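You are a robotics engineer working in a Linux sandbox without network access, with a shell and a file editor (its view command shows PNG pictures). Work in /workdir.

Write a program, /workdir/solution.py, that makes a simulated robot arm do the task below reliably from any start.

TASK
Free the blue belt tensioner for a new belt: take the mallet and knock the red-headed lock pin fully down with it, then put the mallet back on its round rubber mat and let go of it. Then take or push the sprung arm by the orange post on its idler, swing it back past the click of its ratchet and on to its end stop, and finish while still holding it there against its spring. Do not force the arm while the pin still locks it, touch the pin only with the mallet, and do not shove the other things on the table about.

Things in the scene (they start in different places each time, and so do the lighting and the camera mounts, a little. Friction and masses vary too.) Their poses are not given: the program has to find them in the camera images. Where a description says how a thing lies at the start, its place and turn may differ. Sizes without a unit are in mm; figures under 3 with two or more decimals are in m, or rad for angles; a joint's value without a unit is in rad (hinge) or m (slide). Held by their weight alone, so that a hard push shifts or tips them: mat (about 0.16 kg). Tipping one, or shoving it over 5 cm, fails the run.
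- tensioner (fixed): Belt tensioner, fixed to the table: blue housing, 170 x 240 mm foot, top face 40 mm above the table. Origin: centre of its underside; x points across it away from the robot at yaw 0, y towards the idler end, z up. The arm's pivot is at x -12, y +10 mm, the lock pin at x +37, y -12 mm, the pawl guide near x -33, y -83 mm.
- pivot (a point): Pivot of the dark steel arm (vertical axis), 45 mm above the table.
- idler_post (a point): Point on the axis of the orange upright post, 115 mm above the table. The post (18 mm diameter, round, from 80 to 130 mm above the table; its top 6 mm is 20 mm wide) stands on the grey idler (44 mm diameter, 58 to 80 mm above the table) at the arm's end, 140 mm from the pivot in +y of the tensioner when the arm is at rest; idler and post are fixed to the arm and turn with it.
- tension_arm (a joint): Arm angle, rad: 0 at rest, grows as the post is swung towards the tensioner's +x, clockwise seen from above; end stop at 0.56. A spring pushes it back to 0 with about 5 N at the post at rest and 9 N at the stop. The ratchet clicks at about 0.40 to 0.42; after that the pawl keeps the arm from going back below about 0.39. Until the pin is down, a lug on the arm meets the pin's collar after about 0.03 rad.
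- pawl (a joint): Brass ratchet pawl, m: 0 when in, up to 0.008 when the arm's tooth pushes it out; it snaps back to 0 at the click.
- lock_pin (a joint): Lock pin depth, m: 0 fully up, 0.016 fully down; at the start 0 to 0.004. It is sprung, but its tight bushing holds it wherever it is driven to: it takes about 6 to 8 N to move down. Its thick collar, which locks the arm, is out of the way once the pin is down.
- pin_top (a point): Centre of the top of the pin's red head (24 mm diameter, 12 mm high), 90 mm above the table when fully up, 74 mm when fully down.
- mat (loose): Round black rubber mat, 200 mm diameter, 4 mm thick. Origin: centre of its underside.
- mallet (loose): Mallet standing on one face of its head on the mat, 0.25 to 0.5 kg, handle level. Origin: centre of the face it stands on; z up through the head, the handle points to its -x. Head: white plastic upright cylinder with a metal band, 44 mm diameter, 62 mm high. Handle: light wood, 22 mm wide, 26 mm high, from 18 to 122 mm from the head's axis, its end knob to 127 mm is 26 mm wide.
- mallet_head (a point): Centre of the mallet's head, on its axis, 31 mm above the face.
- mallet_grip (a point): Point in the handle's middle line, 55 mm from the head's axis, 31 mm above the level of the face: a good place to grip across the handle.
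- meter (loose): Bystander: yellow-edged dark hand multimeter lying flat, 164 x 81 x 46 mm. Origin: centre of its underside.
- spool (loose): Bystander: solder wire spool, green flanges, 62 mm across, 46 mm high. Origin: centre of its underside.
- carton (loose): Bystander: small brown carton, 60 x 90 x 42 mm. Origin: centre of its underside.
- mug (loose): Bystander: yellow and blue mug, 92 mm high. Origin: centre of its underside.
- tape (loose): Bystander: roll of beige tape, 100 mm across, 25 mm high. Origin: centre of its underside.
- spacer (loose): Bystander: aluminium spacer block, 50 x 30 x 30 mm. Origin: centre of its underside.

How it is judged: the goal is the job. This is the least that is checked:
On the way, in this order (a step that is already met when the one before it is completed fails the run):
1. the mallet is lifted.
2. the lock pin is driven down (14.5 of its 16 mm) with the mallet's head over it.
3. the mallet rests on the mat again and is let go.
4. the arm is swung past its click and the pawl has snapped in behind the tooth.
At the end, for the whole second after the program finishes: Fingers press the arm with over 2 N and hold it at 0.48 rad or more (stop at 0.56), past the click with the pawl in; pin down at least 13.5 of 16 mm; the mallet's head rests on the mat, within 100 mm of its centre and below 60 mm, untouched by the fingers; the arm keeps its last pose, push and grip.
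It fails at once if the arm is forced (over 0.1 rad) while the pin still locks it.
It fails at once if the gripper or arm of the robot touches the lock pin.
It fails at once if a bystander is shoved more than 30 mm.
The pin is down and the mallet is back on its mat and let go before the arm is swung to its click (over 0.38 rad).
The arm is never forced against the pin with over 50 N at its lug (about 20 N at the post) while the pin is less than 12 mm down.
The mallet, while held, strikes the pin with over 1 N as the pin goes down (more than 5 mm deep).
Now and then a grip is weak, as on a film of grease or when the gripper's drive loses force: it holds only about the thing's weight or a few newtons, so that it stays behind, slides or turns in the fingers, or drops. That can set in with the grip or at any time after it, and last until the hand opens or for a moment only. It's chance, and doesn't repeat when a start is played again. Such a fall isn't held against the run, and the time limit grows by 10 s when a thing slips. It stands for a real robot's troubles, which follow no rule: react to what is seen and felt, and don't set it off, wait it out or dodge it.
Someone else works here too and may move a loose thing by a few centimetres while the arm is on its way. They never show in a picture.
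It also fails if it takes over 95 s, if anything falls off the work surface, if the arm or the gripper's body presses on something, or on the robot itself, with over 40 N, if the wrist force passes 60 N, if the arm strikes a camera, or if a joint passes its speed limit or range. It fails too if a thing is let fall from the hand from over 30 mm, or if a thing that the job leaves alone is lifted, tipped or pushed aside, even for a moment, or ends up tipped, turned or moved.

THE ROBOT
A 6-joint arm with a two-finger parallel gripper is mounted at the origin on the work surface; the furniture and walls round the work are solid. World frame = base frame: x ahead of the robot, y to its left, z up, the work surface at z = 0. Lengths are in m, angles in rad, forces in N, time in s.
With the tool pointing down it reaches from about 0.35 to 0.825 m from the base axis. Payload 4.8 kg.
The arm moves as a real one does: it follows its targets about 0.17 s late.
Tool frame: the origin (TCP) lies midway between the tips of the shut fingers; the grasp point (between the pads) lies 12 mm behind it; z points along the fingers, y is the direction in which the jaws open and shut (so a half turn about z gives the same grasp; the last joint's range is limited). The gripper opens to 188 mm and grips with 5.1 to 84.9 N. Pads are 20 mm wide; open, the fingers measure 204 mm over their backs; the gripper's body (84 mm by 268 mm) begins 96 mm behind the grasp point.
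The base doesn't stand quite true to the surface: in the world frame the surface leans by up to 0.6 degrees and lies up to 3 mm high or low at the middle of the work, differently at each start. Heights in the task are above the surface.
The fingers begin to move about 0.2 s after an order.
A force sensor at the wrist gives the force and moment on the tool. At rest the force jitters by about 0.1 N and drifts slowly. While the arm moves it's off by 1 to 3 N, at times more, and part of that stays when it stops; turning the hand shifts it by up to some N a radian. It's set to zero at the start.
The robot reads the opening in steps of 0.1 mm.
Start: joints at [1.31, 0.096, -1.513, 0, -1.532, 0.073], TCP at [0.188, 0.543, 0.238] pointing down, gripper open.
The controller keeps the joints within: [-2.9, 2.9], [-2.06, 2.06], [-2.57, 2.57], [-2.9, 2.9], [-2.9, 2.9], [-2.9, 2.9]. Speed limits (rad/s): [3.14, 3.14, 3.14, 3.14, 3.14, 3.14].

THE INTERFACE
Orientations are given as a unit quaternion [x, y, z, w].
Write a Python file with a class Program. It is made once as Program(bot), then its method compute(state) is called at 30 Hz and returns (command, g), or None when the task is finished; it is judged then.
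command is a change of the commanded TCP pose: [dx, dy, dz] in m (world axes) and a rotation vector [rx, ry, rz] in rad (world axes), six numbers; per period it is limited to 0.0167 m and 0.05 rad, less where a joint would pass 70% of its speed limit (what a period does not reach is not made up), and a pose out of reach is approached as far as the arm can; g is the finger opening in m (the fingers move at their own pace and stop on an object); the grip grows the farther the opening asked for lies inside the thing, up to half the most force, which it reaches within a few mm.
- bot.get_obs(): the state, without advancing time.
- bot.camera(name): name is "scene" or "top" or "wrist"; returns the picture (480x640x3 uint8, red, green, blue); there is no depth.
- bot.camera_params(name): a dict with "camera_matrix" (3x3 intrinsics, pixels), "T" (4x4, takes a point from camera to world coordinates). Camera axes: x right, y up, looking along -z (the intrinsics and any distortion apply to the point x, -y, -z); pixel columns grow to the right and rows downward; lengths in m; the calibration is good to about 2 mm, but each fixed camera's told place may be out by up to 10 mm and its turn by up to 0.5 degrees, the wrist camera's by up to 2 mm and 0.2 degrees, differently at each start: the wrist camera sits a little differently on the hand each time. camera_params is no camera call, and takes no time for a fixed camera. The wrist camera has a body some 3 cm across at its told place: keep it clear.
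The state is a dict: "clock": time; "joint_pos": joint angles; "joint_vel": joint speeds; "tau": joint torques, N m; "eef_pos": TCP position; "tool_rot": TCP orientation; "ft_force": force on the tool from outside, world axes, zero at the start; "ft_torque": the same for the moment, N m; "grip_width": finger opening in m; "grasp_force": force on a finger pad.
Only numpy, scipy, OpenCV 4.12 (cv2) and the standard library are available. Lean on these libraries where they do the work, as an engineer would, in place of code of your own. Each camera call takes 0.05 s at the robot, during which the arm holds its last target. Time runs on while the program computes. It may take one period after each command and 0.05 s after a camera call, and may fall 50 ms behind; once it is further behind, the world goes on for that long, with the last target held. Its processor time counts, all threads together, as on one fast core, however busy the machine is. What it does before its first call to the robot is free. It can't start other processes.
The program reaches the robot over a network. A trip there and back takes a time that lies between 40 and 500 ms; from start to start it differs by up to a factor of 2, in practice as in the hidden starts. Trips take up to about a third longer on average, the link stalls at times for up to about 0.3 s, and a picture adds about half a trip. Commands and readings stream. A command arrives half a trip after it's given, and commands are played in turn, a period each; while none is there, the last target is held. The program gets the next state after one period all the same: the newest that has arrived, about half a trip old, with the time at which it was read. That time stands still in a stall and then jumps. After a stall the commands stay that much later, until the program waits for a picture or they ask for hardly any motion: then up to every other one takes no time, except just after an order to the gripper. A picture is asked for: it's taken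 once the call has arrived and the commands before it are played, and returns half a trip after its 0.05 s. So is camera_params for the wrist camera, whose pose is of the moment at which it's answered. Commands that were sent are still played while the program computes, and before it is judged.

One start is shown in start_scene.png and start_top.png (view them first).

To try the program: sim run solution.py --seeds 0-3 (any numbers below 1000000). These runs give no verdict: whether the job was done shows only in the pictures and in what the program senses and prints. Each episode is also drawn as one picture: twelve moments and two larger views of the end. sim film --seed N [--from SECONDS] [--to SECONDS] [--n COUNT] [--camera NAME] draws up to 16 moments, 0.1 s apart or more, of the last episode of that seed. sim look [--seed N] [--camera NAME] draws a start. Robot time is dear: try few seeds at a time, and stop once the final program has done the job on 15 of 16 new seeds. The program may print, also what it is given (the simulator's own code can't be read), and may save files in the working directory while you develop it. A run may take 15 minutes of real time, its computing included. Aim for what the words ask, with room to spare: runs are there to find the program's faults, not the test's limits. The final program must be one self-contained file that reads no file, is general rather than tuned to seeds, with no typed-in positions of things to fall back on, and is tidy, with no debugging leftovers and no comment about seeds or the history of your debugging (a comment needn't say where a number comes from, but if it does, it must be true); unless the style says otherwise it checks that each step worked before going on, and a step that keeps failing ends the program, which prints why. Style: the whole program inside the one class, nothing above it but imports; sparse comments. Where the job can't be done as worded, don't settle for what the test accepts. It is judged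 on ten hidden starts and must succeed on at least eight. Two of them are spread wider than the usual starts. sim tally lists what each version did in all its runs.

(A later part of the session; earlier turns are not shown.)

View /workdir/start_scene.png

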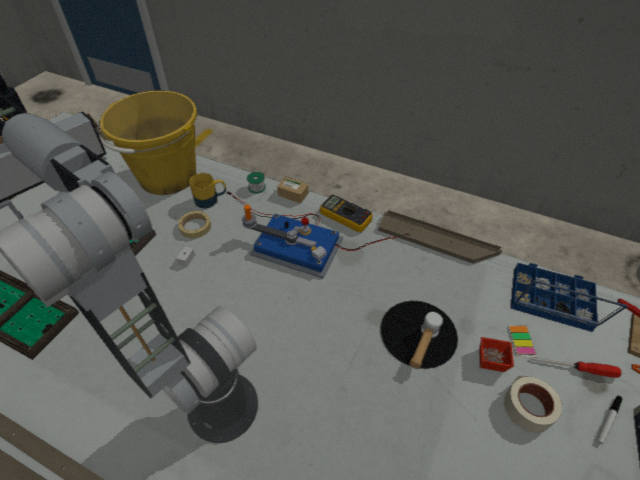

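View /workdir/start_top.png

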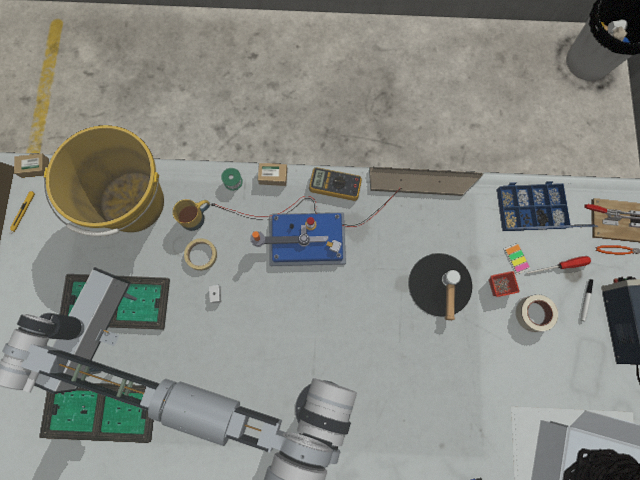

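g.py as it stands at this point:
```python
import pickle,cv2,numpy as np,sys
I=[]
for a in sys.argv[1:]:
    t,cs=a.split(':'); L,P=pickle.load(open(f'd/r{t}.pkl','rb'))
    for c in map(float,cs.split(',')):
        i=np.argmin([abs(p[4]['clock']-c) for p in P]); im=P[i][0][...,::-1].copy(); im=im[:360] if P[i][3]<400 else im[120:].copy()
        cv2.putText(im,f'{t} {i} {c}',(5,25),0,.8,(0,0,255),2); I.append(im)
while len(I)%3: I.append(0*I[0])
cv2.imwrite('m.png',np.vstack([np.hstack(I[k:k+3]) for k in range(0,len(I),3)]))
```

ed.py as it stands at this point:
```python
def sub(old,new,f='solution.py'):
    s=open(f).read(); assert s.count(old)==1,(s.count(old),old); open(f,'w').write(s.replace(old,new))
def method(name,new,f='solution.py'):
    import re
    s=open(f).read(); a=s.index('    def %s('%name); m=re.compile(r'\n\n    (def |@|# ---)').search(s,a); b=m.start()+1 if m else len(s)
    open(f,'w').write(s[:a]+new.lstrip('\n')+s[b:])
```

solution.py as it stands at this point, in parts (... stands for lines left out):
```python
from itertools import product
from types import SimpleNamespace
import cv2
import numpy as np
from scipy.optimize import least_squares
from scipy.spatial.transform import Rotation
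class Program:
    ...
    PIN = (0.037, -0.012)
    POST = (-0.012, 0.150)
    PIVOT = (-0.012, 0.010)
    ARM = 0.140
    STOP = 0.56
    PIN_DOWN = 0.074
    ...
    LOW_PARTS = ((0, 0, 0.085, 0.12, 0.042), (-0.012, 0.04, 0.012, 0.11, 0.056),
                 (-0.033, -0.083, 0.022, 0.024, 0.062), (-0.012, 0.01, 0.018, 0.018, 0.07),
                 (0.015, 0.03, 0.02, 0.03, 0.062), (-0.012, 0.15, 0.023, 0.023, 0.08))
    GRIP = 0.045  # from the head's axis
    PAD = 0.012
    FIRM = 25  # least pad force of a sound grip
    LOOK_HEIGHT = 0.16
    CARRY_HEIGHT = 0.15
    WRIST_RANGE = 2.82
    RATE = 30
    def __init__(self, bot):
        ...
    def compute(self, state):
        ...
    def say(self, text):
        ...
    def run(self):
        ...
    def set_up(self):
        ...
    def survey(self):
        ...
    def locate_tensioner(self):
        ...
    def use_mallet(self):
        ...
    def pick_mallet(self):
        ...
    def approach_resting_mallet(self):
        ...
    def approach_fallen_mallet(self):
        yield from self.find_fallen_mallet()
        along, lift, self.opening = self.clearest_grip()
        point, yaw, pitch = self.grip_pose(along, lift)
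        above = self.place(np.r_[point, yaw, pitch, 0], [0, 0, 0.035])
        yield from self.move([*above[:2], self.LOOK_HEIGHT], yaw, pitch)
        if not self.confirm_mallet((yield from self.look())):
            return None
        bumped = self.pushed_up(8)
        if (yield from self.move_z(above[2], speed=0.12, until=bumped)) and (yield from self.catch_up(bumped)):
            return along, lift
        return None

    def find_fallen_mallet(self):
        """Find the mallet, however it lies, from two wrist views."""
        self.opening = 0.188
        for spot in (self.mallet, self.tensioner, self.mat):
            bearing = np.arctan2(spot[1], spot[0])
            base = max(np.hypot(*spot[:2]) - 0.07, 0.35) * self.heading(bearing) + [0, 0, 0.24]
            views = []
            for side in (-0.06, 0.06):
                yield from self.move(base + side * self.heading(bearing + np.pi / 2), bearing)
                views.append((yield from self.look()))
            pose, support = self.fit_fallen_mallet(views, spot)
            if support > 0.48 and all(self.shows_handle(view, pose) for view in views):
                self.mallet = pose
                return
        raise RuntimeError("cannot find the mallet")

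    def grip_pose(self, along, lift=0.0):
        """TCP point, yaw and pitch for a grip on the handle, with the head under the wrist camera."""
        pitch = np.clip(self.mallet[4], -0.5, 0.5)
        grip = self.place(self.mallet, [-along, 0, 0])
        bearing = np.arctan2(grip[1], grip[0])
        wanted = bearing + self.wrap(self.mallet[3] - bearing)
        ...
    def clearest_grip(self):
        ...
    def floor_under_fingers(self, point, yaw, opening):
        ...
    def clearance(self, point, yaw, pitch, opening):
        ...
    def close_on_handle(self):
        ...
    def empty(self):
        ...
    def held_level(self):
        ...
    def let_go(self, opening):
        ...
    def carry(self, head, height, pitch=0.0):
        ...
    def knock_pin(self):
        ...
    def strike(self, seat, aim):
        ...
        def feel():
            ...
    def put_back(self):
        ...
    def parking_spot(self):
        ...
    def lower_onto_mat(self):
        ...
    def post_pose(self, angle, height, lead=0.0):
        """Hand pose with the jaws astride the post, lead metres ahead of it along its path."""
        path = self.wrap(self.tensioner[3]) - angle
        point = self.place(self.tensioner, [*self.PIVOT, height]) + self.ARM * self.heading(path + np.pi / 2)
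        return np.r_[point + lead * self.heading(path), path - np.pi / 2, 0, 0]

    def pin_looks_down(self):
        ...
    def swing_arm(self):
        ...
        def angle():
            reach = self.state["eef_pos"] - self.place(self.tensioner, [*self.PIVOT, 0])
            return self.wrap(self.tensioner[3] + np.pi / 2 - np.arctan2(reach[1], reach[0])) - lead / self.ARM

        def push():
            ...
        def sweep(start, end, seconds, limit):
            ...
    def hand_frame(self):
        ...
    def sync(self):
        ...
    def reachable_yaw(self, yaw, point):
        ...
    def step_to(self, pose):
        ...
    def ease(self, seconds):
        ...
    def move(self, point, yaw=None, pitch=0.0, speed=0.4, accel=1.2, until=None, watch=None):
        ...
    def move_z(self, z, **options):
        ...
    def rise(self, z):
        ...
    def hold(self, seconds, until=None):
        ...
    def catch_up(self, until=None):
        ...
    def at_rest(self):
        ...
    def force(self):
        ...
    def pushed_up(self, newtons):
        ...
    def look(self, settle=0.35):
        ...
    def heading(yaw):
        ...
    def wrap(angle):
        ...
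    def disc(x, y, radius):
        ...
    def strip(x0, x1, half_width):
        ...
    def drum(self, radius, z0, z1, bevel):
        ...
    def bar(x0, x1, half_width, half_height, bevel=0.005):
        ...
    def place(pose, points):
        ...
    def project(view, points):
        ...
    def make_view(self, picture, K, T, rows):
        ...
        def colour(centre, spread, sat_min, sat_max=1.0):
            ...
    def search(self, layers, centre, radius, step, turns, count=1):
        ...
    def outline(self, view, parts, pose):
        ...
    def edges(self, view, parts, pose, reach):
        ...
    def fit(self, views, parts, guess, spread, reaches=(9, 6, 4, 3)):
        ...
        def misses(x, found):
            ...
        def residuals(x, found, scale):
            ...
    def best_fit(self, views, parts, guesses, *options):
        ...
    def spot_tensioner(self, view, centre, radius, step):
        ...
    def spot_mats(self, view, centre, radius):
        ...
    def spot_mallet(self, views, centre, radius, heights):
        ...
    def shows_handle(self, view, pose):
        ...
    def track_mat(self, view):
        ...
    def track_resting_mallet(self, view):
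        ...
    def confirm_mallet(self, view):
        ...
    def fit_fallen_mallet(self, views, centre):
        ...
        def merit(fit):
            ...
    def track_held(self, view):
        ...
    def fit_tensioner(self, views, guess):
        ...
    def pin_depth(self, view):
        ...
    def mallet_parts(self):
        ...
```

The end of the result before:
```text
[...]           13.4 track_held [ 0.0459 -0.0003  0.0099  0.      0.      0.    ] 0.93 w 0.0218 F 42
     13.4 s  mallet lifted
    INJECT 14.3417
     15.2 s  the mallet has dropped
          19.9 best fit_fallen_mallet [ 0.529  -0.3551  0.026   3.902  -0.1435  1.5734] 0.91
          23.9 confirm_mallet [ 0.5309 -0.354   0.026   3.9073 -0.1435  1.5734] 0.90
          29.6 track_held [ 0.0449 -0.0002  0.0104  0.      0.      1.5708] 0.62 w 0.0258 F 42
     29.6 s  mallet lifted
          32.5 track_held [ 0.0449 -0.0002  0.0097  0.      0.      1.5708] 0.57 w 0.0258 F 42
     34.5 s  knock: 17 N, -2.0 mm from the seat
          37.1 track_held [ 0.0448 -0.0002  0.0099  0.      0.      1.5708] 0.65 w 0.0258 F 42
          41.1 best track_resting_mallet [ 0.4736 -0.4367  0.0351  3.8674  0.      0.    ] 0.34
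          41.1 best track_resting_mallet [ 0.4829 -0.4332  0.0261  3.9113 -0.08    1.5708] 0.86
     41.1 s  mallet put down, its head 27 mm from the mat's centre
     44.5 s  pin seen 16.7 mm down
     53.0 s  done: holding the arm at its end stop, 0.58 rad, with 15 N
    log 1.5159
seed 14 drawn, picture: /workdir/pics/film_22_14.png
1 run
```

```bash
cd /workdir; python3 g.py 1.5465:16.8,18.4,21,23.3,25.5,27.2; python3 - <<'E'
import pickle,numpy as np
np.set_printoptions(precision=3,suppress=True,linewidth=200)
L,P=pickle.load(open(f'/workdir/d/r1.5465.pkl','rb'))
for l in [l for l in L if 16.2<l['clock']<19][::2]: print('%.2f'%l['clock'],l['eef_pos'][2].round(3),l['target'][2].round(3),l['g'],round(l['grip_width'],4),round(l['grasp_force']),l['ft_force'])
E
```

View /workdir/m.png

```text
16.23 0.152 0.15 0.0 0.0218 42 [-0.464  1.106 -3.018]
16.29 0.152 0.15 0.0 0.0218 42 [-0.829  0.703 -3.854]
16.36 0.152 0.15 0.0 0.0218 42 [-0.186  1.399 -4.118]
16.88 0.15 0.149 0.0 0.0218 42 [-0.483 -0.04  -4.027]
16.94 0.15 0.145 0.0 0.0218 42 [-0.386  0.03  -4.18 ]
17.00 0.15 0.136 0.0 0.0218 42 [-0.461 -0.053 -4.265]
17.07 0.15 0.124 0.0 0.0218 42 [-0.439 -0.077 -4.203]
17.14 0.15 0.111 0.0 0.0218 42 [-0.504 -0.16  -4.244]
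17.21 0.15 0.1 0.0 0.0218 42 [-0.392 -0.093 -4.11 ]
17.27 0.15 0.095 0.0 0.022 3 [-0.784  0.301 -3.287]
17.33 0.15 0.1 0.0 0.0272 0 [-0.761 -0.083 -0.419]
17.41 0.145 0.108 0.0 0.0294 0 [-1.336  0.261  1.189]
17.47 0.137 0.119 0.0 0.0298 0 [-1.175  0.137 -0.365]
17.54 0.127 0.131 0.0 0.03 9 [ 0.686  3.589 20.362]
17.60 0.124 0.141 0.0 0.0301 16 [-4.99  10.395 34.603]
17.68 0.121 0.148 0.0 0.0266 39 [ 0.302 18.557 38.018]
17.74 0.12 0.15 0.0 0.0243 40 [ 4.923 18.372 33.427]
17.81 0.12 0.15 0.0 0.0088 24 [ 5.093 12.684 28.588]
17.88 0.122 0.15 0.0 0.0026 19 [ 8.145 12.81  19.406]
17.94 0.125 0.15 0.0 0.0008 12 [ 4.895 11.673 11.48 ]
18.45 0.148 0.152 0.0 0.0004 0 [-0.424 -0.093 -1.356]
18.52 0.149 0.156 0.0 0.0004 0 [-0.593 -0.033 -1.293]
18.58 0.149 0.16 0.0 0.0004 0 [-0.704 -0.243 -1.135]
18.66 0.15 0.16 0.188 0.0004 0 [-0.412 -0.209 -1.466]
18.72 0.15 0.16 0.188 0.0004 0 [-0.335 -0.085 -1.22 ]
18.79 0.15 0.161 0.188 0.0004 0 [-0.112 -0.074 -1.6  ]
18.85 0.151 0.162 0.188 0.0004 0 [-0.081  0.191 -1.691]
18.93 0.154 0.163 0.188 0.0004 0 [-0.489 -0.068 -1.192]
18.99 0.157 0.165 0.188 0.0004 0 [-0.147  0.193 -1.081]
```

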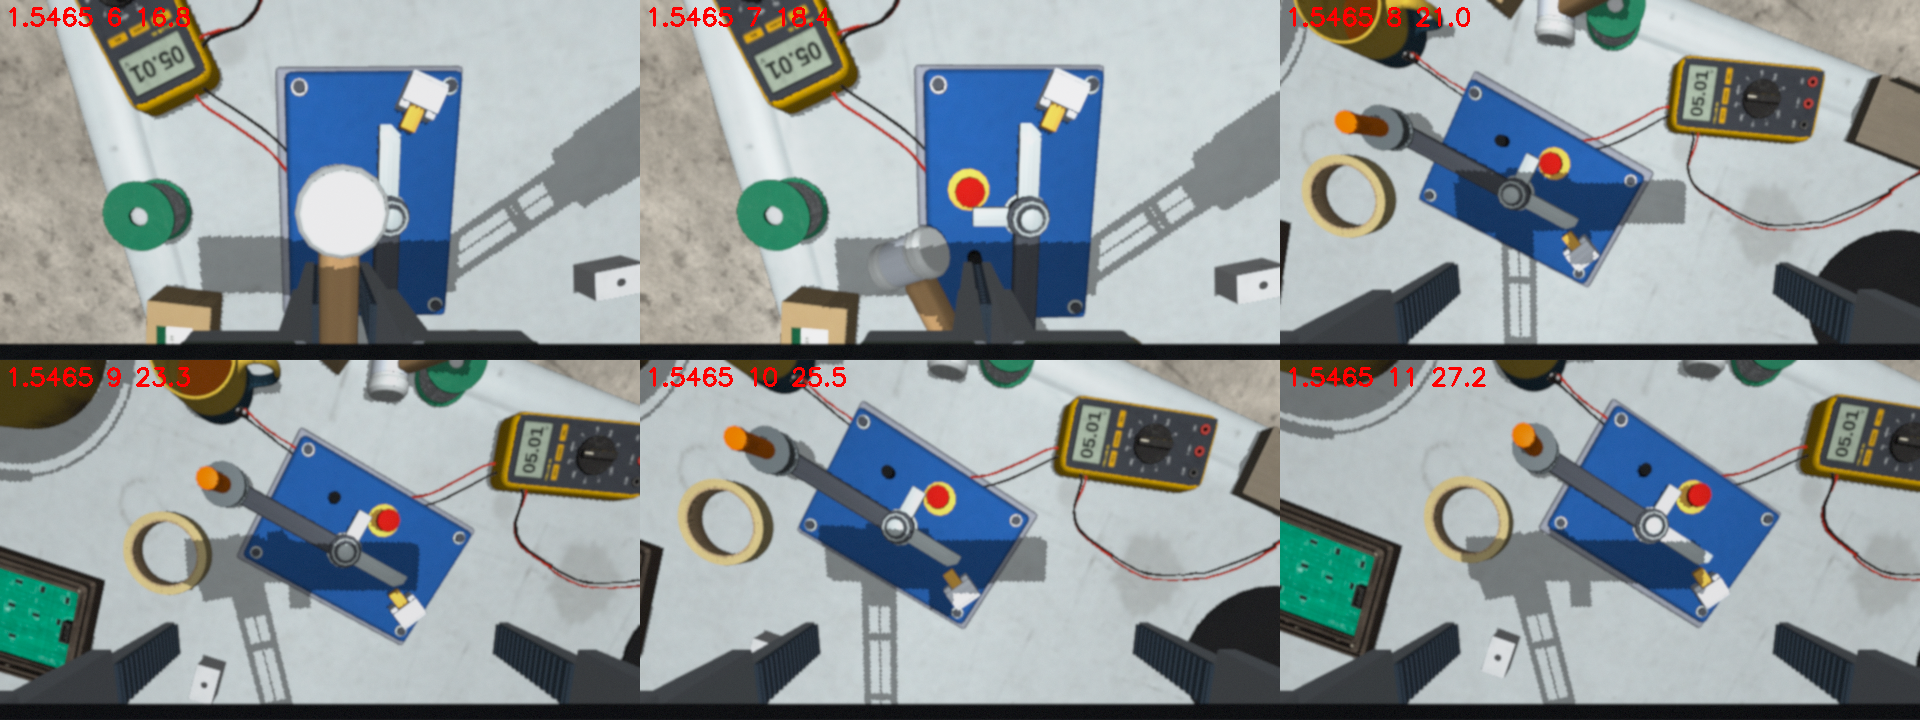

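```bash
cd /workdir; python3 - <<'E'
from ed import *
method('find_fallen_mallet','''
    def find_fallen_mallet(self):
        """Find the mallet, however it lies, from pairs of wrist views round where it was lost."""
        self.opening = 0.188
        for near, farther in ((self.mallet, 0), (self.mallet, 0.16), (self.mallet, -0.14), (self.mat, 0)):
            bearing = np.arctan2(near[1], near[0])
            spot = np.clip(np.hypot(*near[:2]) + farther, 0.38, 0.76) * self.heading(bearing)
            views = []
            for side in (-0.06, 0.06):
                yield from self.move(self.place(np.r_[spot, bearing, 0, 0], [-0.055, side, 0.24]), bearing)
                views.append((yield from self.look()))
            pose, support = self.fit_fallen_mallet(views, spot)
            if support > 0.48 and all(self.shows_handle(view, pose) for view in views):
                self.mallet = pose
                return
        raise RuntimeError("cannot find the mallet")
''')
sub('''        return np.r_[point + lead * self.heading(path), path - np.pi / 2, 0, 0]
''','''        yaw = self.reachable_yaw(path - np.pi / 2, point)
        return np.r_[point + lead * self.heading(yaw + np.pi / 2), yaw, 0, 0]
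''')
sub('''            reach = self.state["eef_pos"] - self.place(self.tensioner, [*self.PIVOT, 0])
            return self.wrap(self.tensioner[3] + np.pi / 2 - np.arctan2(reach[1], reach[0])) - lead / self.ARM
''','''            arm = (self.hand_frame() @ [0, -lead, 0, 1])[:3] - self.place(self.tensioner, [*self.PIVOT, 0])
            return self.wrap(self.tensioner[3] + np.pi / 2 - np.arctan2(arm[1], arm[0]))
''')
import pickle,numpy as np
D=pickle.load(open('d/p0.pkl','rb')); A=0;b=0
for c,uv in (('top',(102,178)),('scene',(149,115))):
    p=D[c][1]; d=p['T'][:3,:3]@(np.linalg.solve(p['camera_matrix'],[*uv,1])*[1,-1,-1]); d/=np.linalg.norm(d); M=np.eye(3)-np.outer(d,d); A=A+M; b=b+M@p['T'][:3,3]
print('bucket rim centre',np.linalg.solve(A,b))
E
awk 'length>120' solution.py; cat solution.py
```

```text
bucket rim centre [0.62513669 0.66574737 0.2237785 ]
from itertools import product
from types import SimpleNamespace

import cv2
import numpy as np
from scipy.optimize import least_squares
from scipy.spatial.transform import Rotation


class Program:
    """Knock the lock pin down, put the mallet back, and hold the tensioner's arm at its stop.

    The steps are generators that yield one command per period. A pose is x, y, z, yaw, pitch, roll.
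    """

    PIN = (0.037, -0.012)
    POST = (-0.012, 0.150)
    PIVOT = (-0.012, 0.010)
    ARM = 0.140
    STOP = 0.56
    PIN_DOWN = 0.074
    # Rough boxes (x, y, half sizes, top) round the housing, arm, pawl guide, pivot, lug and stop peg, and idler.
    LOW_PARTS = ((0, 0, 0.085, 0.12, 0.042), (-0.012, 0.04, 0.012, 0.11, 0.056),
                 (-0.033, -0.083, 0.022, 0.024, 0.062), (-0.012, 0.01, 0.018, 0.018, 0.07),
                 (0.015, 0.03, 0.02, 0.03, 0.062), (-0.012, 0.15, 0.023, 0.023, 0.08))
    GRIP = 0.045  # from the head's axis
    PAD = 0.012
    FIRM = 25  # least pad force of a sound grip
    LOOK_HEIGHT = 0.16
    CARRY_HEIGHT = 0.15
    WRIST_RANGE = 2.82
    RATE = 30

    def __init__(self, bot):
        self.bot = bot
        self.state = bot.get_obs()
        self.opening = self.state["grip_width"]
        self.tensioner = self.mat = self.mallet = None
        self.held = None  # pose of the mallet in the hand frame
        self.fallen = False
        self.pin_bottomed = False
        self.job = self.run()

    def compute(self, state):
        self.state = state
        try:
            return next(self.job), self.opening
        except StopIteration:
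            return None
        except RuntimeError as reason:
            self.say(f"giving up: {reason}")
            return None

    def say(self, text):
        print(f"{self.state['clock']:5.1f} s  {text}")

    # --------------------------------------------------------------------- job

    def run(self):
        self.set_up()
        self.survey()
        yield from self.locate_tensioner()
        for _ in range(2):
            yield from self.use_mallet()
            if (yield from self.pin_looks_down()) and (yield from self.swing_arm()):
                return
            self.pin_bottomed = False
        raise RuntimeError("the arm is still not free to swing to its stop")

    def set_up(self):
        asked = self.state["clock"]
        params = self.bot.camera_params("wrist")
        self.state = self.bot.get_obs()
        self.lag = 1.3 * (self.state["clock"] - asked) + 0.25
        self.wrist_matrix = params["camera_matrix"]
        self.wrist_mount = np.linalg.inv(self.hand_frame()) @ params["T"]
        self.sync()

    def survey(self):
        """Rough places from the top camera; the mat is the dark disc that has the mallet on it."""
        params = self.bot.camera_params("top")
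        for _ in range(3):
            view = self.make_view(self.bot.camera("top"), params["camera_matrix"], params["T"], 480)
            self.tensioner = self.spot_tensioner(view, (0, 0), 0.88, 0.006)
            for mat in self.spot_mats(view, (0, 0), 0.88):
                mallet = self.spot_mallet([view], mat, 0.09, [0.035])[0]
                if self.tensioner is not None and self.shows_handle(view, mallet):
                    self.mat, self.mallet = mat, mallet
                    return
        raise RuntimeError("cannot find the tensioner, the mat and the mallet")

    def locate_tensioner(self):
        views = []
        for side in (0.08, -0.06, 0.02, -0.03):
            yield from self.move(self.place(self.tensioner, [-0.05, side, 0.21]), self.wrap(self.tensioner[3]))
            views.append((yield from self.look(0.6)))
            self.sync()
            guess = self.spot_tensioner(views[-1], self.tensioner, 0.04, 0.003) if len(views) > 1 else None
            if guess is not None:
                pose, support = self.fit_tensioner(views[-2:], guess)
                if support > 0.4:
                    self.tensioner = pose
                    return
        raise RuntimeError("cannot make out the pin and the post")

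    def use_mallet(self):
        for _ in range(6):
            if not (yield from self.pick_mallet()):
                continue
            if not self.pin_bottomed and self.held_level():
                yield from self.knock_pin()
            if (yield from self.put_back()) and self.pin_bottomed:
                return
        raise RuntimeError("cannot put the mallet back" if self.pin_bottomed else "cannot knock the pin down")

    # ------------------------------------------------------- taking the mallet

    def pick_mallet(self):
        """Find, grip and lift the mallet; True if it is in the hand."""
        yield from self.rise(self.LOOK_HEIGHT)
        grip = yield from (self.approach_fallen_mallet() if self.fallen else self.approach_resting_mallet())
        if grip is None:
            return False
        along, lift = grip
        point, yaw, pitch = self.grip_pose(along, lift)
        opening = self.opening
        bumped = self.pushed_up(7)
        yield from self.move(point, yaw, pitch, speed=0.035 if self.fallen else 0.12, until=bumped)
        yield from self.catch_up(bumped)
        if bumped():
            self.say("the fingers met something on the way down")
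            yield from self.move_z(self.state["eef_pos"][2] + 0.002)
            if self.target[2] > point[2] + 0.018:
                return False
        if not (yield from self.close_on_handle()):
            return False
        self.held = np.array([along, 0, self.PAD - lift, 0, 0, 0])
        gripped_at = self.target[2]
        yield from self.move_z(gripped_at + 0.015, accel=0.5)
        self.track_held((yield from self.look()))
        if self.held_level() or (self.fallen and not self.empty()):
            self.say("mallet lifted")
            return True
        self.say("the mallet did not come up with the hand")
        if not self.empty():
            yield from self.move_z(gripped_at + 0.004, accel=0.5)
        yield from self.let_go(opening)
        return False

    def approach_resting_mallet(self):
        """Come down over the handle, looking again in case it has been moved; returns where to grip it."""
        self.opening = 0.08
        for _ in range(3):
            point, yaw, _ = self.grip_pose(self.GRIP)
            yield from self.move([*point[:2], self.LOOK_HEIGHT], yaw)
            view = yield from self.look()
            self.track_mat(view)
            if not self.track_resting_mallet(view):
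                break
            point, yaw, _ = self.grip_pose(self.GRIP)
            yield from self.move(point + [0, 0, 0.06], yaw)
            if self.confirm_mallet((yield from self.look())):
                return self.GRIP, 0.0
        self.fallen = True
        return None

    def approach_fallen_mallet(self):
        yield from self.find_fallen_mallet()
        along, lift, self.opening = self.clearest_grip()
        point, yaw, pitch = self.grip_pose(along, lift)
        above = self.place(np.r_[point, yaw, pitch, 0], [0, 0, 0.035])
        yield from self.move([*above[:2], self.LOOK_HEIGHT], yaw, pitch)
        if not self.confirm_mallet((yield from self.look())):
            return None
        bumped = self.pushed_up(8)
        if (yield from self.move_z(above[2], speed=0.12, until=bumped)) and (yield from self.catch_up(bumped)):
            return along, lift
        return None

    def find_fallen_mallet(self):
        """Find the mallet, however it lies, from pairs of wrist views round where it was lost."""
        self.opening = 0.188
        for near, farther in ((self.mallet, 0), (self.mallet, 0.16), (self.mallet, -0.14), (self.mat, 0)):
            bearing = np.arctan2(near[1], near[0])
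            spot = np.clip(np.hypot(*near[:2]) + farther, 0.38, 0.76) * self.heading(bearing)
            views = []
            for side in (-0.06, 0.06):
                yield from self.move(self.place(np.r_[spot, bearing, 0, 0], [-0.055, side, 0.24]), bearing)
                views.append((yield from self.look()))
            pose, support = self.fit_fallen_mallet(views, spot)
            if support > 0.48 and all(self.shows_handle(view, pose) for view in views):
                self.mallet = pose
                return
        raise RuntimeError("cannot find the mallet")

    def grip_pose(self, along, lift=0.0):
        """TCP point, yaw and pitch for a grip on the handle, with the head under the wrist camera."""
        pitch = np.clip(self.mallet[4], -0.5, 0.5)
        grip = self.place(self.mallet, [-along, 0, 0])
        bearing = np.arctan2(grip[1], grip[0])
        wanted = bearing + self.wrap(self.mallet[3] - bearing)
        near = self.target[3] + self.wrap(wanted - self.target[3])
        # At the end of the wrist's range the closing jaws turn the mallet the rest of the way, about its head.
        yaw = self.reachable_yaw(near if abs(near - bearing) < np.pi + 0.08 else wanted, grip)
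        grip[:2] = (self.mallet[:3] - along * np.cos(self.mallet[4]) * self.heading(yaw))[:2]
        point = self.place(np.r_[grip, yaw, pitch, 0], [0, 0, -self.PAD])
        point[2] = max(point[2], self.mat[2] + 0.011) + lift
        return point, yaw, pitch

    def clearest_grip(self):
        """Place along the handle, extra height and opening that keep the fingers off the tensioner."""
        options = []
        for along, opening in product((self.GRIP, 0.055, 0.07, 0.085, 0.1), (0.07, 0.05, 0.038)):
            point, yaw, pitch = self.grip_pose(along)
            lift = max(0, self.floor_under_fingers(point, yaw, opening) + 0.004 - point[2])
            clearance = self.clearance(point + [0, 0, lift], yaw, pitch, opening)
            if clearance > 0.003 and lift < 0.02:
                cost = 3 * lift + along - 0.3 * opening - 5 * min(clearance, 0.009)
                options.append((cost, along, lift, opening))
        if not options:
            raise RuntimeError("the mallet lies too close to the tensioner's parts to be gripped")
        return min(options)[1:]

    def floor_under_fingers(self, point, yaw, opening):
        """Height of the tensioner's low parts under the strip that the closing fingers sweep."""
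        strip = [[x, y, 0] for x in (-0.013, 0, 0.013) for y in np.linspace(-1, 1, 15) * (opening / 2 + 0.01)]
        under = self.place(np.r_[point, yaw, 0, 0], strip) - self.tensioner[:3]
        x, y, _ = Rotation.from_euler("z", -self.tensioner[3]).apply(under).T
        tops = [top for cx, cy, half_x, half_y, top in self.LOW_PARTS
                if np.any((abs(x - cx) < half_x) & (abs(y - cy) < half_y))]
        return self.tensioner[2] + max(tops, default=0)

    def clearance(self, point, yaw, pitch, opening):
        """Gap between the tapering fingers and the pin or the post."""
        axes = [[*at, z] for at, top in ((self.PIN, 0.085), (self.POST, 0.125)) for z in np.linspace(0.05, top, 8)]
        local = Rotation.from_euler("ZY", [yaw, pitch]).inv().apply(self.place(self.tensioner, axes) - point)
        half_width = opening / 2 + 0.008 + 0.25 * np.maximum(local[:, 2], 0)
        outside = np.c_[np.abs(local[:, 0]) - 0.012, np.abs(local[:, 1]) - half_width, -local[:, 2]]
        return np.linalg.norm(np.maximum(outside, 0), axis=1).min() - 0.013

    def close_on_handle(self):
        opening = self.opening
        for _ in range(3):
            self.opening = 0.0
            yield from self.hold(self.lag + 0.8, until=lambda: self.state["grasp_force"] > 35)
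            on_handle = 0.018 < self.state["grip_width"] < 0.036
            if on_handle and self.state["grasp_force"] > self.FIRM:
                return True
            self.say("the grip is weak" if on_handle else "missed the handle")
            yield from self.let_go(opening)
            if not on_handle:
                break
        return False

    def empty(self):
        return self.state["grip_width"] < 0.015

    def held_level(self):
        """Whether the mallet sits in the hand well enough to strike with the fingers clear of the pin."""
        if self.empty() or self.held is None or self.state["grasp_force"] < self.FIRM:
            return False
        return abs(self.held[4]) < 0.18 and 0.036 < self.held[0] < 0.062 and abs(self.held[2] - self.PAD) < 0.009

    def let_go(self, opening):
        self.opening = opening
        if (yield from self.hold(3, until=lambda: self.state["grip_width"] > opening - 0.008)):
            raise RuntimeError("the gripper does not open")

    # ------------------------------------------------ knocking and putting back

    def carry(self, head, height, pitch=0.0):
        """Bring the mallet's head over a point; False if the mallet is lost on the way."""
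        offset = np.array([0.03, 0, 0]) if self.held is None else self.held[:3]
        yaw = self.target[3]
        for _ in range(3):
            point = self.place(np.r_[head[:3], yaw, pitch, 0], -offset)
            yaw = self.reachable_yaw(self.target[3], point)
        return (yield from self.move([*point[:2], height], yaw, pitch, until=self.empty))

    def knock_pin(self):
        """Strike a little deeper each time until the pin is felt to stop the mallet dead."""
        seat = self.place(self.tensioner, [*self.PIN, self.PIN_DOWN])
        yield from self.rise(self.CARRY_HEIGHT)
        if not (yield from self.carry(seat, self.CARRY_HEIGHT)):
            return
        aim = np.inf
        for _ in range(4):
            self.track_held((yield from self.look(0.2)))
            if not self.held_level():
                self.say("the mallet has slipped")
                return
            seated = seat[2] - self.place(self.held, self.mallet_parts()[0][0])[:, 2].min()
            # The arm gives under load, so the stroke is aimed below the seat.
            aim = np.clip(aim, seated - 0.018, seated - 0.0075)
            force, height = yield from self.strike(seat, aim)
            self.say(f"knock: {force:.0f} N, {1000 * (height - seated):+.1f} mm from the seat")
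            if force > 14 and abs(height - seated) < 0.012:
                self.pin_bottomed = True
                return
            aim -= 0.0025 if force > 10 else 0.0045

    def strike(self, seat, aim):
        """One stroke down and back; returns the peak force and the TCP height at that moment."""
        rest, felt = self.force()[2], []

        def feel():
            felt.append((self.force()[2] - rest, self.state["eef_pos"][2]))
            return self.state["grasp_force"] < self.FIRM or self.empty() or felt[-1][0] > 30

        yield from self.carry(seat, self.CARRY_HEIGHT)
        yield from self.move_z(aim, until=feel)
        yield from self.hold(0.3, until=feel)
        yield from self.move_z(self.CARRY_HEIGHT, watch=feel)
        yield from self.catch_up(until=feel)
        return max(felt)

    def put_back(self):
        """Stand the mallet on the mat and let go; True if it is then seen to rest there."""
< truncated lines 320-547 >
...x1) for y, z in corners
                         for i in (-1, 1) for j in (-1, 1)])

    @staticmethod
    def place(pose, points):
        return Rotation.from_euler("ZYX", pose[3:6]).apply(points) + pose[:3]

    @staticmethod
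    def project(view, points):
        q = points @ view.P[:, :3].T + view.P[:, 3]
        return q[..., :2] / q[..., 2:]

    # ------------------------------------------------------------------ vision

    def make_view(self, picture, K, T, rows):
        """Projection and colour maps of a picture, white-balanced on the grey table."""
        rgb = cv2.GaussianBlur(picture[:rows].astype(np.float32), (0, 0), 0.7)
        sample = rgb[::4, ::4].reshape(-1, 3)
        grey = sample[np.ptp(sample, axis=1) <= 0.2 * sample.max(axis=1)]
        rgb /= np.median(grey[grey[:, 1] >= np.median(grey[:, 1])], axis=0)
        hue, sat, val = cv2.split(cv2.cvtColor(rgb, cv2.COLOR_RGB2HSV))

        def colour(centre, spread, sat_min, sat_max=1.0):
            off = np.abs((hue - centre + 180) % 360 - 180)
            return np.float32((off < spread) & (sat > sat_min) & (sat <= sat_max) & (val > 0.25))

        return SimpleNamespace(
            P=K @ np.diag([1, -1, -1]) @ np.linalg.inv(T)[:3], rgb=rgb,
            blue=colour(218, 20, 0.4), red=colour(358, 14, 0.45), orange=colour(25, 13, 0.55),
            wood=colour(36, 24, 0.27, 0.7), white=np.clip(rgb.min(axis=2), 0, 1.3),
            dark=np.clip(1 - val, 0, 0.6) * (sat < 0.4))

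    def search(self, layers, centre, radius, step, turns, count=1):
        """Best (score, x, y, yaw) for a template of (view, map, height, [(polygon, weight)]) layers."""
        half = int(max(np.linalg.norm(shape, axis=1).max()
                       for *_, shapes in layers for shape, _ in shapes) / step) + 2
        reach = int(radius / step)
        size = 2 * (reach + half) + 1
        x0, y0 = np.asarray(centre[:2]) - step * (reach + half)
        plans = [cv2.warpPerspective(image, view.P @ [[step, 0, x0], [0, step, y0], [0, 0, z], [0, 0, 1]],
                                     (size, size), flags=cv2.INTER_LINEAR | cv2.WARP_INVERSE_MAP)
                 for view, image, z, _ in layers]
        offsets = step * np.arange(-reach, reach + 1)
        xs, ys = np.meshgrid(centre[0] + offsets, centre[1] + offsets)
        in_reach = (np.hypot(xs, ys) > 0.28) & (np.hypot(xs, ys) < 0.88)
        found = []
        for yaw in np.arange(turns) * 2 * np.pi / turns:
            turn = np.array([[np.cos(yaw), np.sin(yaw)], [-np.sin(yaw), np.cos(yaw)]])
            score = 0
            for plan, (*_, shapes) in zip(plans, layers):
                template = np.zeros((2 * half + 1, 2 * half + 1), np.float32)
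                for shape, weight in shapes:
                    corners = np.int32(np.rint(16 * (shape @ turn / step + half)))
                    area = cv2.fillConvexPoly(np.zeros_like(template), corners, 1, shift=4)
                    template += weight * area / area.sum()
                score = score + cv2.matchTemplate(plan, template, cv2.TM_CCORR)
            score[~in_reach] = -np.inf
            for _ in range(count):
                row, column = np.unravel_index(np.argmax(score), score.shape)
                found.append((score[row, column], xs[row, column], ys[row, column], yaw))
                cv2.circle(score, (int(column), int(row)), half // 2, -np.inf, -1)
        peaks = []
        for score, x, y, yaw in sorted(found, reverse=True):
            if len(peaks) < count and all(np.hypot(x - p[1], y - p[2]) > 0.04 or abs(self.wrap(yaw - p[3])) > 0.5
                                          for p in peaks):
                peaks.append((score, x, y, yaw))
        return peaks

    def outline(self, view, parts, pose):
        """Model points, pixels, normals and colour weights along the silhouette of convex parts."""
        pixels = [self.project(view, self.place(pose, points)) for points, _ in parts]
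        hulls = [cv2.convexHull(np.float32(uv), returnPoints=False).ravel() for uv in pixels]
        rows = []
        for i, (points, weights) in enumerate(parts):
            loop = np.r_[hulls[i], hulls[i][0]]
            sides = np.diff(pixels[i][loop], axis=0)
            lengths = np.linalg.norm(sides, axis=1) + 1e-9
            arc = np.r_[0, np.cumsum(lengths)]
            at = np.arange(1.0, arc[-1], 3.0)
            side = np.searchsorted(arc, at) - 1
            model = np.column_stack([np.interp(at, arc, axis) for axis in points[loop].T])
            normal = sides[side, ::-1] * [1, -1] / lengths[side, None]
            uv = self.project(view, self.place(pose, model))
            keep = np.all((uv > 4) & (uv < np.array(view.rgb.shape[1::-1]) - 5), axis=1)
            for j in set(range(len(parts))) - {i}:
                other = np.float32(pixels[j][hulls[j]])
                keep &= np.array([cv2.pointPolygonTest(other, tuple(q), True) < -1 for q in uv])
            rows.append(np.c_[model, uv, normal, np.tile(weights, (len(at), 1))][keep])
        return np.split(np.vstack(rows), [3, 5, 7], axis=1)

    def edges(self, view, parts, pose, reach):
        """Colour edges within reach pixels of the silhouette, and how many were looked for."""
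        model, uv, normal, weights = self.outline(view, parts, pose)
        if not len(uv):
            return model, uv, normal, 0
        steps = np.arange(-reach - 1, reach + 1.1, 0.25)
        grid = np.float32(uv[:, None] + steps[:, None] * normal[:, None])
        samples = cv2.remap(view.rgb, grid, None, cv2.INTER_CUBIC, borderMode=cv2.BORDER_REPLICATE)
        profile = np.einsum("nsc,nc->ns", samples, weights)
        drop, steps = profile[:, :-8] - profile[:, 8:], steps[4:-4]
        # A colourless part may be brighter or darker than its background.
        drop = np.where(weights.min(axis=1, keepdims=True) >= 0, np.abs(drop), drop)
        peak = (drop > 0.025) & (drop >= cv2.dilate(drop, np.ones((1, 5)))) & (np.abs(steps) < reach)
        # Relative contrast prefers a true outline to the inner edge of a shaded bevel.
        brightness = np.einsum("nsc,nc->ns", samples[:, 4:-4], np.abs(weights))
        best = np.argmax(peak * drop / (brightness + 0.1) * (1 - 0.4 * (steps / reach) ** 4), axis=1)
        good = peak.any(axis=1)
        return model[good], (uv + steps[best, None] * normal)[good], normal[good], len(uv)

    def fit(self, views, parts, guess, spread, reaches=(9, 6, 4, 3)):
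        """Pose that lays the silhouette on the edges, and the share of it that they confirm."""
        guess, spread = np.array(guess, float), np.array(spread, float)
        basis = np.diag(spread)[spread > 0]
        x = np.zeros(len(basis))

        def misses(x, found):
            pose = guess + x @ basis
            return np.concatenate([np.sum((self.project(view, self.place(pose, model)) - uv) * normal, axis=1)
                                   for view, (model, uv, normal, _) in zip(views, found)])

        def residuals(x, found, scale):
            miss = misses(x, found) / scale
            return np.r_[0.5 * scale * np.sign(miss) * np.sqrt(np.log1p(miss ** 2)), x]

        for reach in reaches:
            found = [self.edges(view, parts, guess + x @ basis, reach) for view in views]
            if sum(len(f[0]) for f in found) < 10:
                return guess, 0.0
            x = least_squares(residuals, x, args=(found, reach / 4), max_nfev=8).x
        return guess + x @ basis, np.sum(np.abs(misses(x, found)) < 1.2) / sum(f[3] for f in found)

    def best_fit(self, views, parts, guesses, *options):
        return max((self.fit(views, parts, guess, *options) for guess in guesses), key=lambda fit: fit[1])

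    # -------------------------------------------------------- finding the things

    def spot_tensioner(self, view, centre, radius, step):
        housing = [(self.strip(-0.078, 0.078, 0.112), 2), (self.strip(-0.1, 0.1, 0.135), -1)]
        layers = [(view, view.blue, 0.04, housing),
                  (view, view.red, 0.085, [(self.disc(*self.PIN, 0.011), 0.5)]),
                  (view, view.orange, 0.115, [(self.disc(*self.POST, 0.011), 0.5)])]
        score, x, y, yaw = self.search(layers, centre, radius, step, 60)[0]
        return np.array([x, y, 0, yaw, 0, 0]) if score > 0.9 else None

    def spot_mats(self, view, centre, radius):
        layers = [(view, view.dark, 0.004, [(self.disc(0, 0, 0.098), 3), (self.disc(0, 0, 0.12), -3)])]
        peaks = self.search(layers, centre, radius, 0.004, 1, 4)
        return [np.array([x, y, 0, 0, 0, 0]) for score, x, y, _ in peaks if score > 0.1]

    def spot_mallet(self, views, centre, radius, heights):
        """The likeliest level poses of the mallet, best first."""
        handle = [(self.strip(-0.125, -0.026, 0.010), 1.6), (self.strip(-0.14, -0.005, 0.024), -1.6)]
        head = [(self.disc(0, 0, 0.02), 1.5), (self.disc(0, 0, 0.034), -1.2)]
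        found = []
        for z in heights:
            layers = [layer for view in views
                      for layer in ((view, view.wood, z + 0.008, handle), (view, view.white, z + 0.022, head))]
            found += [(*peak, z) for peak in self.search(layers, centre, radius, 0.004, 48, 3)]
        return [np.array([x, y, z, yaw, 0, 0]) for _, x, y, yaw, z in sorted(found, reverse=True)]

    def shows_handle(self, view, pose):
        """Whether there is wood along the handle's line, and none beside it."""
        shares = []
        for side in (0, -0.028, 0.028):
            line = self.place(np.r_[pose[:5], 0], np.linspace([-0.115, side, 0.004], [-0.04, side, 0.004], 16))
            pixels = np.float32(self.project(view, line))[None]
            shares.append(cv2.remap(view.wood, pixels, None, cv2.INTER_LINEAR).mean())
        return shares[0] > 0.6 and max(shares[1:]) < 0.5

    def track_mat(self, view):
        rim = [(self.drum(0.1, 0, 0.004, 0), (-1, 0, 0))]
        for guess in self.spot_mats(view, self.mat, 0.08)[:1]:
            pose, support = self.fit([view], rim, guess, [0.02, 0.02, 0.004, 0, 0, 0])
            if support > 0.45:
                self.mat = pose

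    def track_resting_mallet(self, view):
        """Look for the mallet at the level of the mat, standing or on its side."""
        for height, pitch, roll in ((0.035, 0, 0), (0.026, -0.08, np.pi / 2)):
            spots = self.spot_mallet([view], self.mallet, 0.1, [self.mat[2] + height])
            guesses = [spot + [0, 0, 0, 0, pitch, roll] for spot in spots]
            pose, support = self.best_fit([view], self.mallet_parts(), guesses, [0.01, 0.01, 0, 0.1, 0, 0])
            self.fallen = support < 0.72
            if not self.fallen:
                self.mallet = pose
                return True
        return False

    def confirm_mallet(self, view):
        pose, support = self.fit([view], self.mallet_parts(), self.mallet, [0.01, 0.01, 0, 0.1, 0, 0])
        if support < (0.5 if self.fallen else 0.65):
            self.say("the mallet is not where it was")
            return False
        self.mallet = pose
        return True

    def fit_fallen_mallet(self, views, centre):
        """Try the likeliest handles either way round, tilted and rolled."""
        middles, guesses = [], []
        for level in self.spot_mallet(views, centre, 0.18, np.arange(0.025, 0.11, 0.02)):
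            middle = self.place(level, [-0.075, 0, 0])
            if len(middles) < 2 and all(np.linalg.norm((middle - other)[:2]) > 0.03 for other in middles):
                middles.append(middle)
                for angles in product((level[3], level[3] + np.pi), (-0.35, 0, 0.35), (0, np.pi / 2)):
                    guesses.append(np.r_[self.place(np.r_[middle, angles], [0.075, 0, 0]), angles])
        parts, spread = self.mallet_parts(), [0.02, 0.02, 0.02, 0.2, 0.3, 0.6]

        def merit(fit):
            """A head that lies outside the pictures must not count as confirmed."""
            heads = np.array([self.project(view, fit[0][:3]) for view in views])
            in_sight = np.all((heads > 15) & (heads < np.array(views[0].rgb.shape[1::-1]) - 15), axis=1)
            return fit[1] * (0.6 + 0.4 * in_sight.mean())

        pose, _ = max((self.fit(views, parts, guess, spread, (14, 9, 5)) for guess in guesses), key=merit)
        rolled = [pose + [0, 0, 0, 0, 0, roll] for roll in np.arange(4) * np.pi / 4]
        fit = self.best_fit(views, parts, rolled, spread)
        return fit[0], merit(fit)

    def track_held(self, view):
        """See how the mallet sits in the hand: as before, or slid or turned between the pads."""
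        if self.empty():
            return
        views = [SimpleNamespace(P=view.P @ self.hand_frame(), rgb=view.rgb)]
        before = np.array([self.GRIP, 0, self.PAD, 0, 0, 0] if self.held is None else self.held)
        before[5] = np.pi / 2 if self.state["grip_width"] > 0.024 else 0
        parts = self.mallet_parts()
        self.held, support = self.fit(views, parts[:1], before, [0.003, 0.003, 0.002, 0, 0, 0], (4, 2, 2))
        if support > 0.5 and np.linalg.norm(self.held - before) < 0.003:
            return
        head = [np.hypot(before[0], before[2] - self.PAD), 0, 0]
        about_pads = [(points + head, weights) for points, weights in parts]
        turned = [[slide * np.cos(pitch), 0, self.PAD - slide * np.sin(pitch), 0, pitch, before[5]]
                  for slide in (0, 0.015) for pitch in np.arange(-0.5, 1.6, 0.25)]
        pose, support = self.best_fit(views, about_pads, turned, [0.004, 0.003, 0.002, 0.03, 0.2, 0], (14, 9, 5, 3, 2))
        self.held = np.r_[self.place(pose, head), pose[3:]] if support > 0.5 else None

    def fit_tensioner(self, views, guess):
        """Tensioner pose, from the post and the yellow ring round the pin's foot."""
        parts = [(self.drum(0.009, 0.08, 0.124, 0) + [*self.POST, 0], (1, 0, -1.5)),
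                 (self.drum(0.010, 0.124, 0.13, 0.001) + [*self.POST, 0], (1, 0, -1.5)),
                 (self.drum(0.018, 0.043, 0.044, 0) + [*self.PIN, 0], (0, 1, -1))]
        return self.fit(views, parts, guess, [0.01, 0.01, 0.004, 0.1, 0, 0], (10, 8, 5, 3, 3))

    def pin_depth(self, view):
        """Depth of the pin from the offset of its head against the ring, in a slanted view."""
        ring = [(self.drum(0.018, 0.043, 0.044, 0), (0, 1, -1))]
        head = [(self.drum(0.012, 0.078, 0.09, 0.0015), (1, -1.5, 0))]
        axis = np.r_[self.place(self.tensioner, [*self.PIN, 0]), 0, 0, 0]
        foot, ring_support = self.fit([view], ring, axis, [0.005, 0.005, 0, 0, 0, 0])
        guesses = [foot - [0, 0, depth, 0, 0, 0] for depth in (0.004, 0.014)]
        pin, support = self.best_fit([view], head, guesses, [0, 0, 0.02, 0, 0, 0])
        return foot[2] - pin[2] if min(support, ring_support) > 0.3 else None

    def mallet_parts(self):
        return [(self.drum(0.022, -0.031, 0.031, 0.003), (1, 0, 0)),
                (self.bar(-0.122, -0.018, 0.011, 0.013), (1, 0, -1)),
                (self.bar(-0.127, -0.116, 0.013, 0.015), (1, 0, -1))]
```

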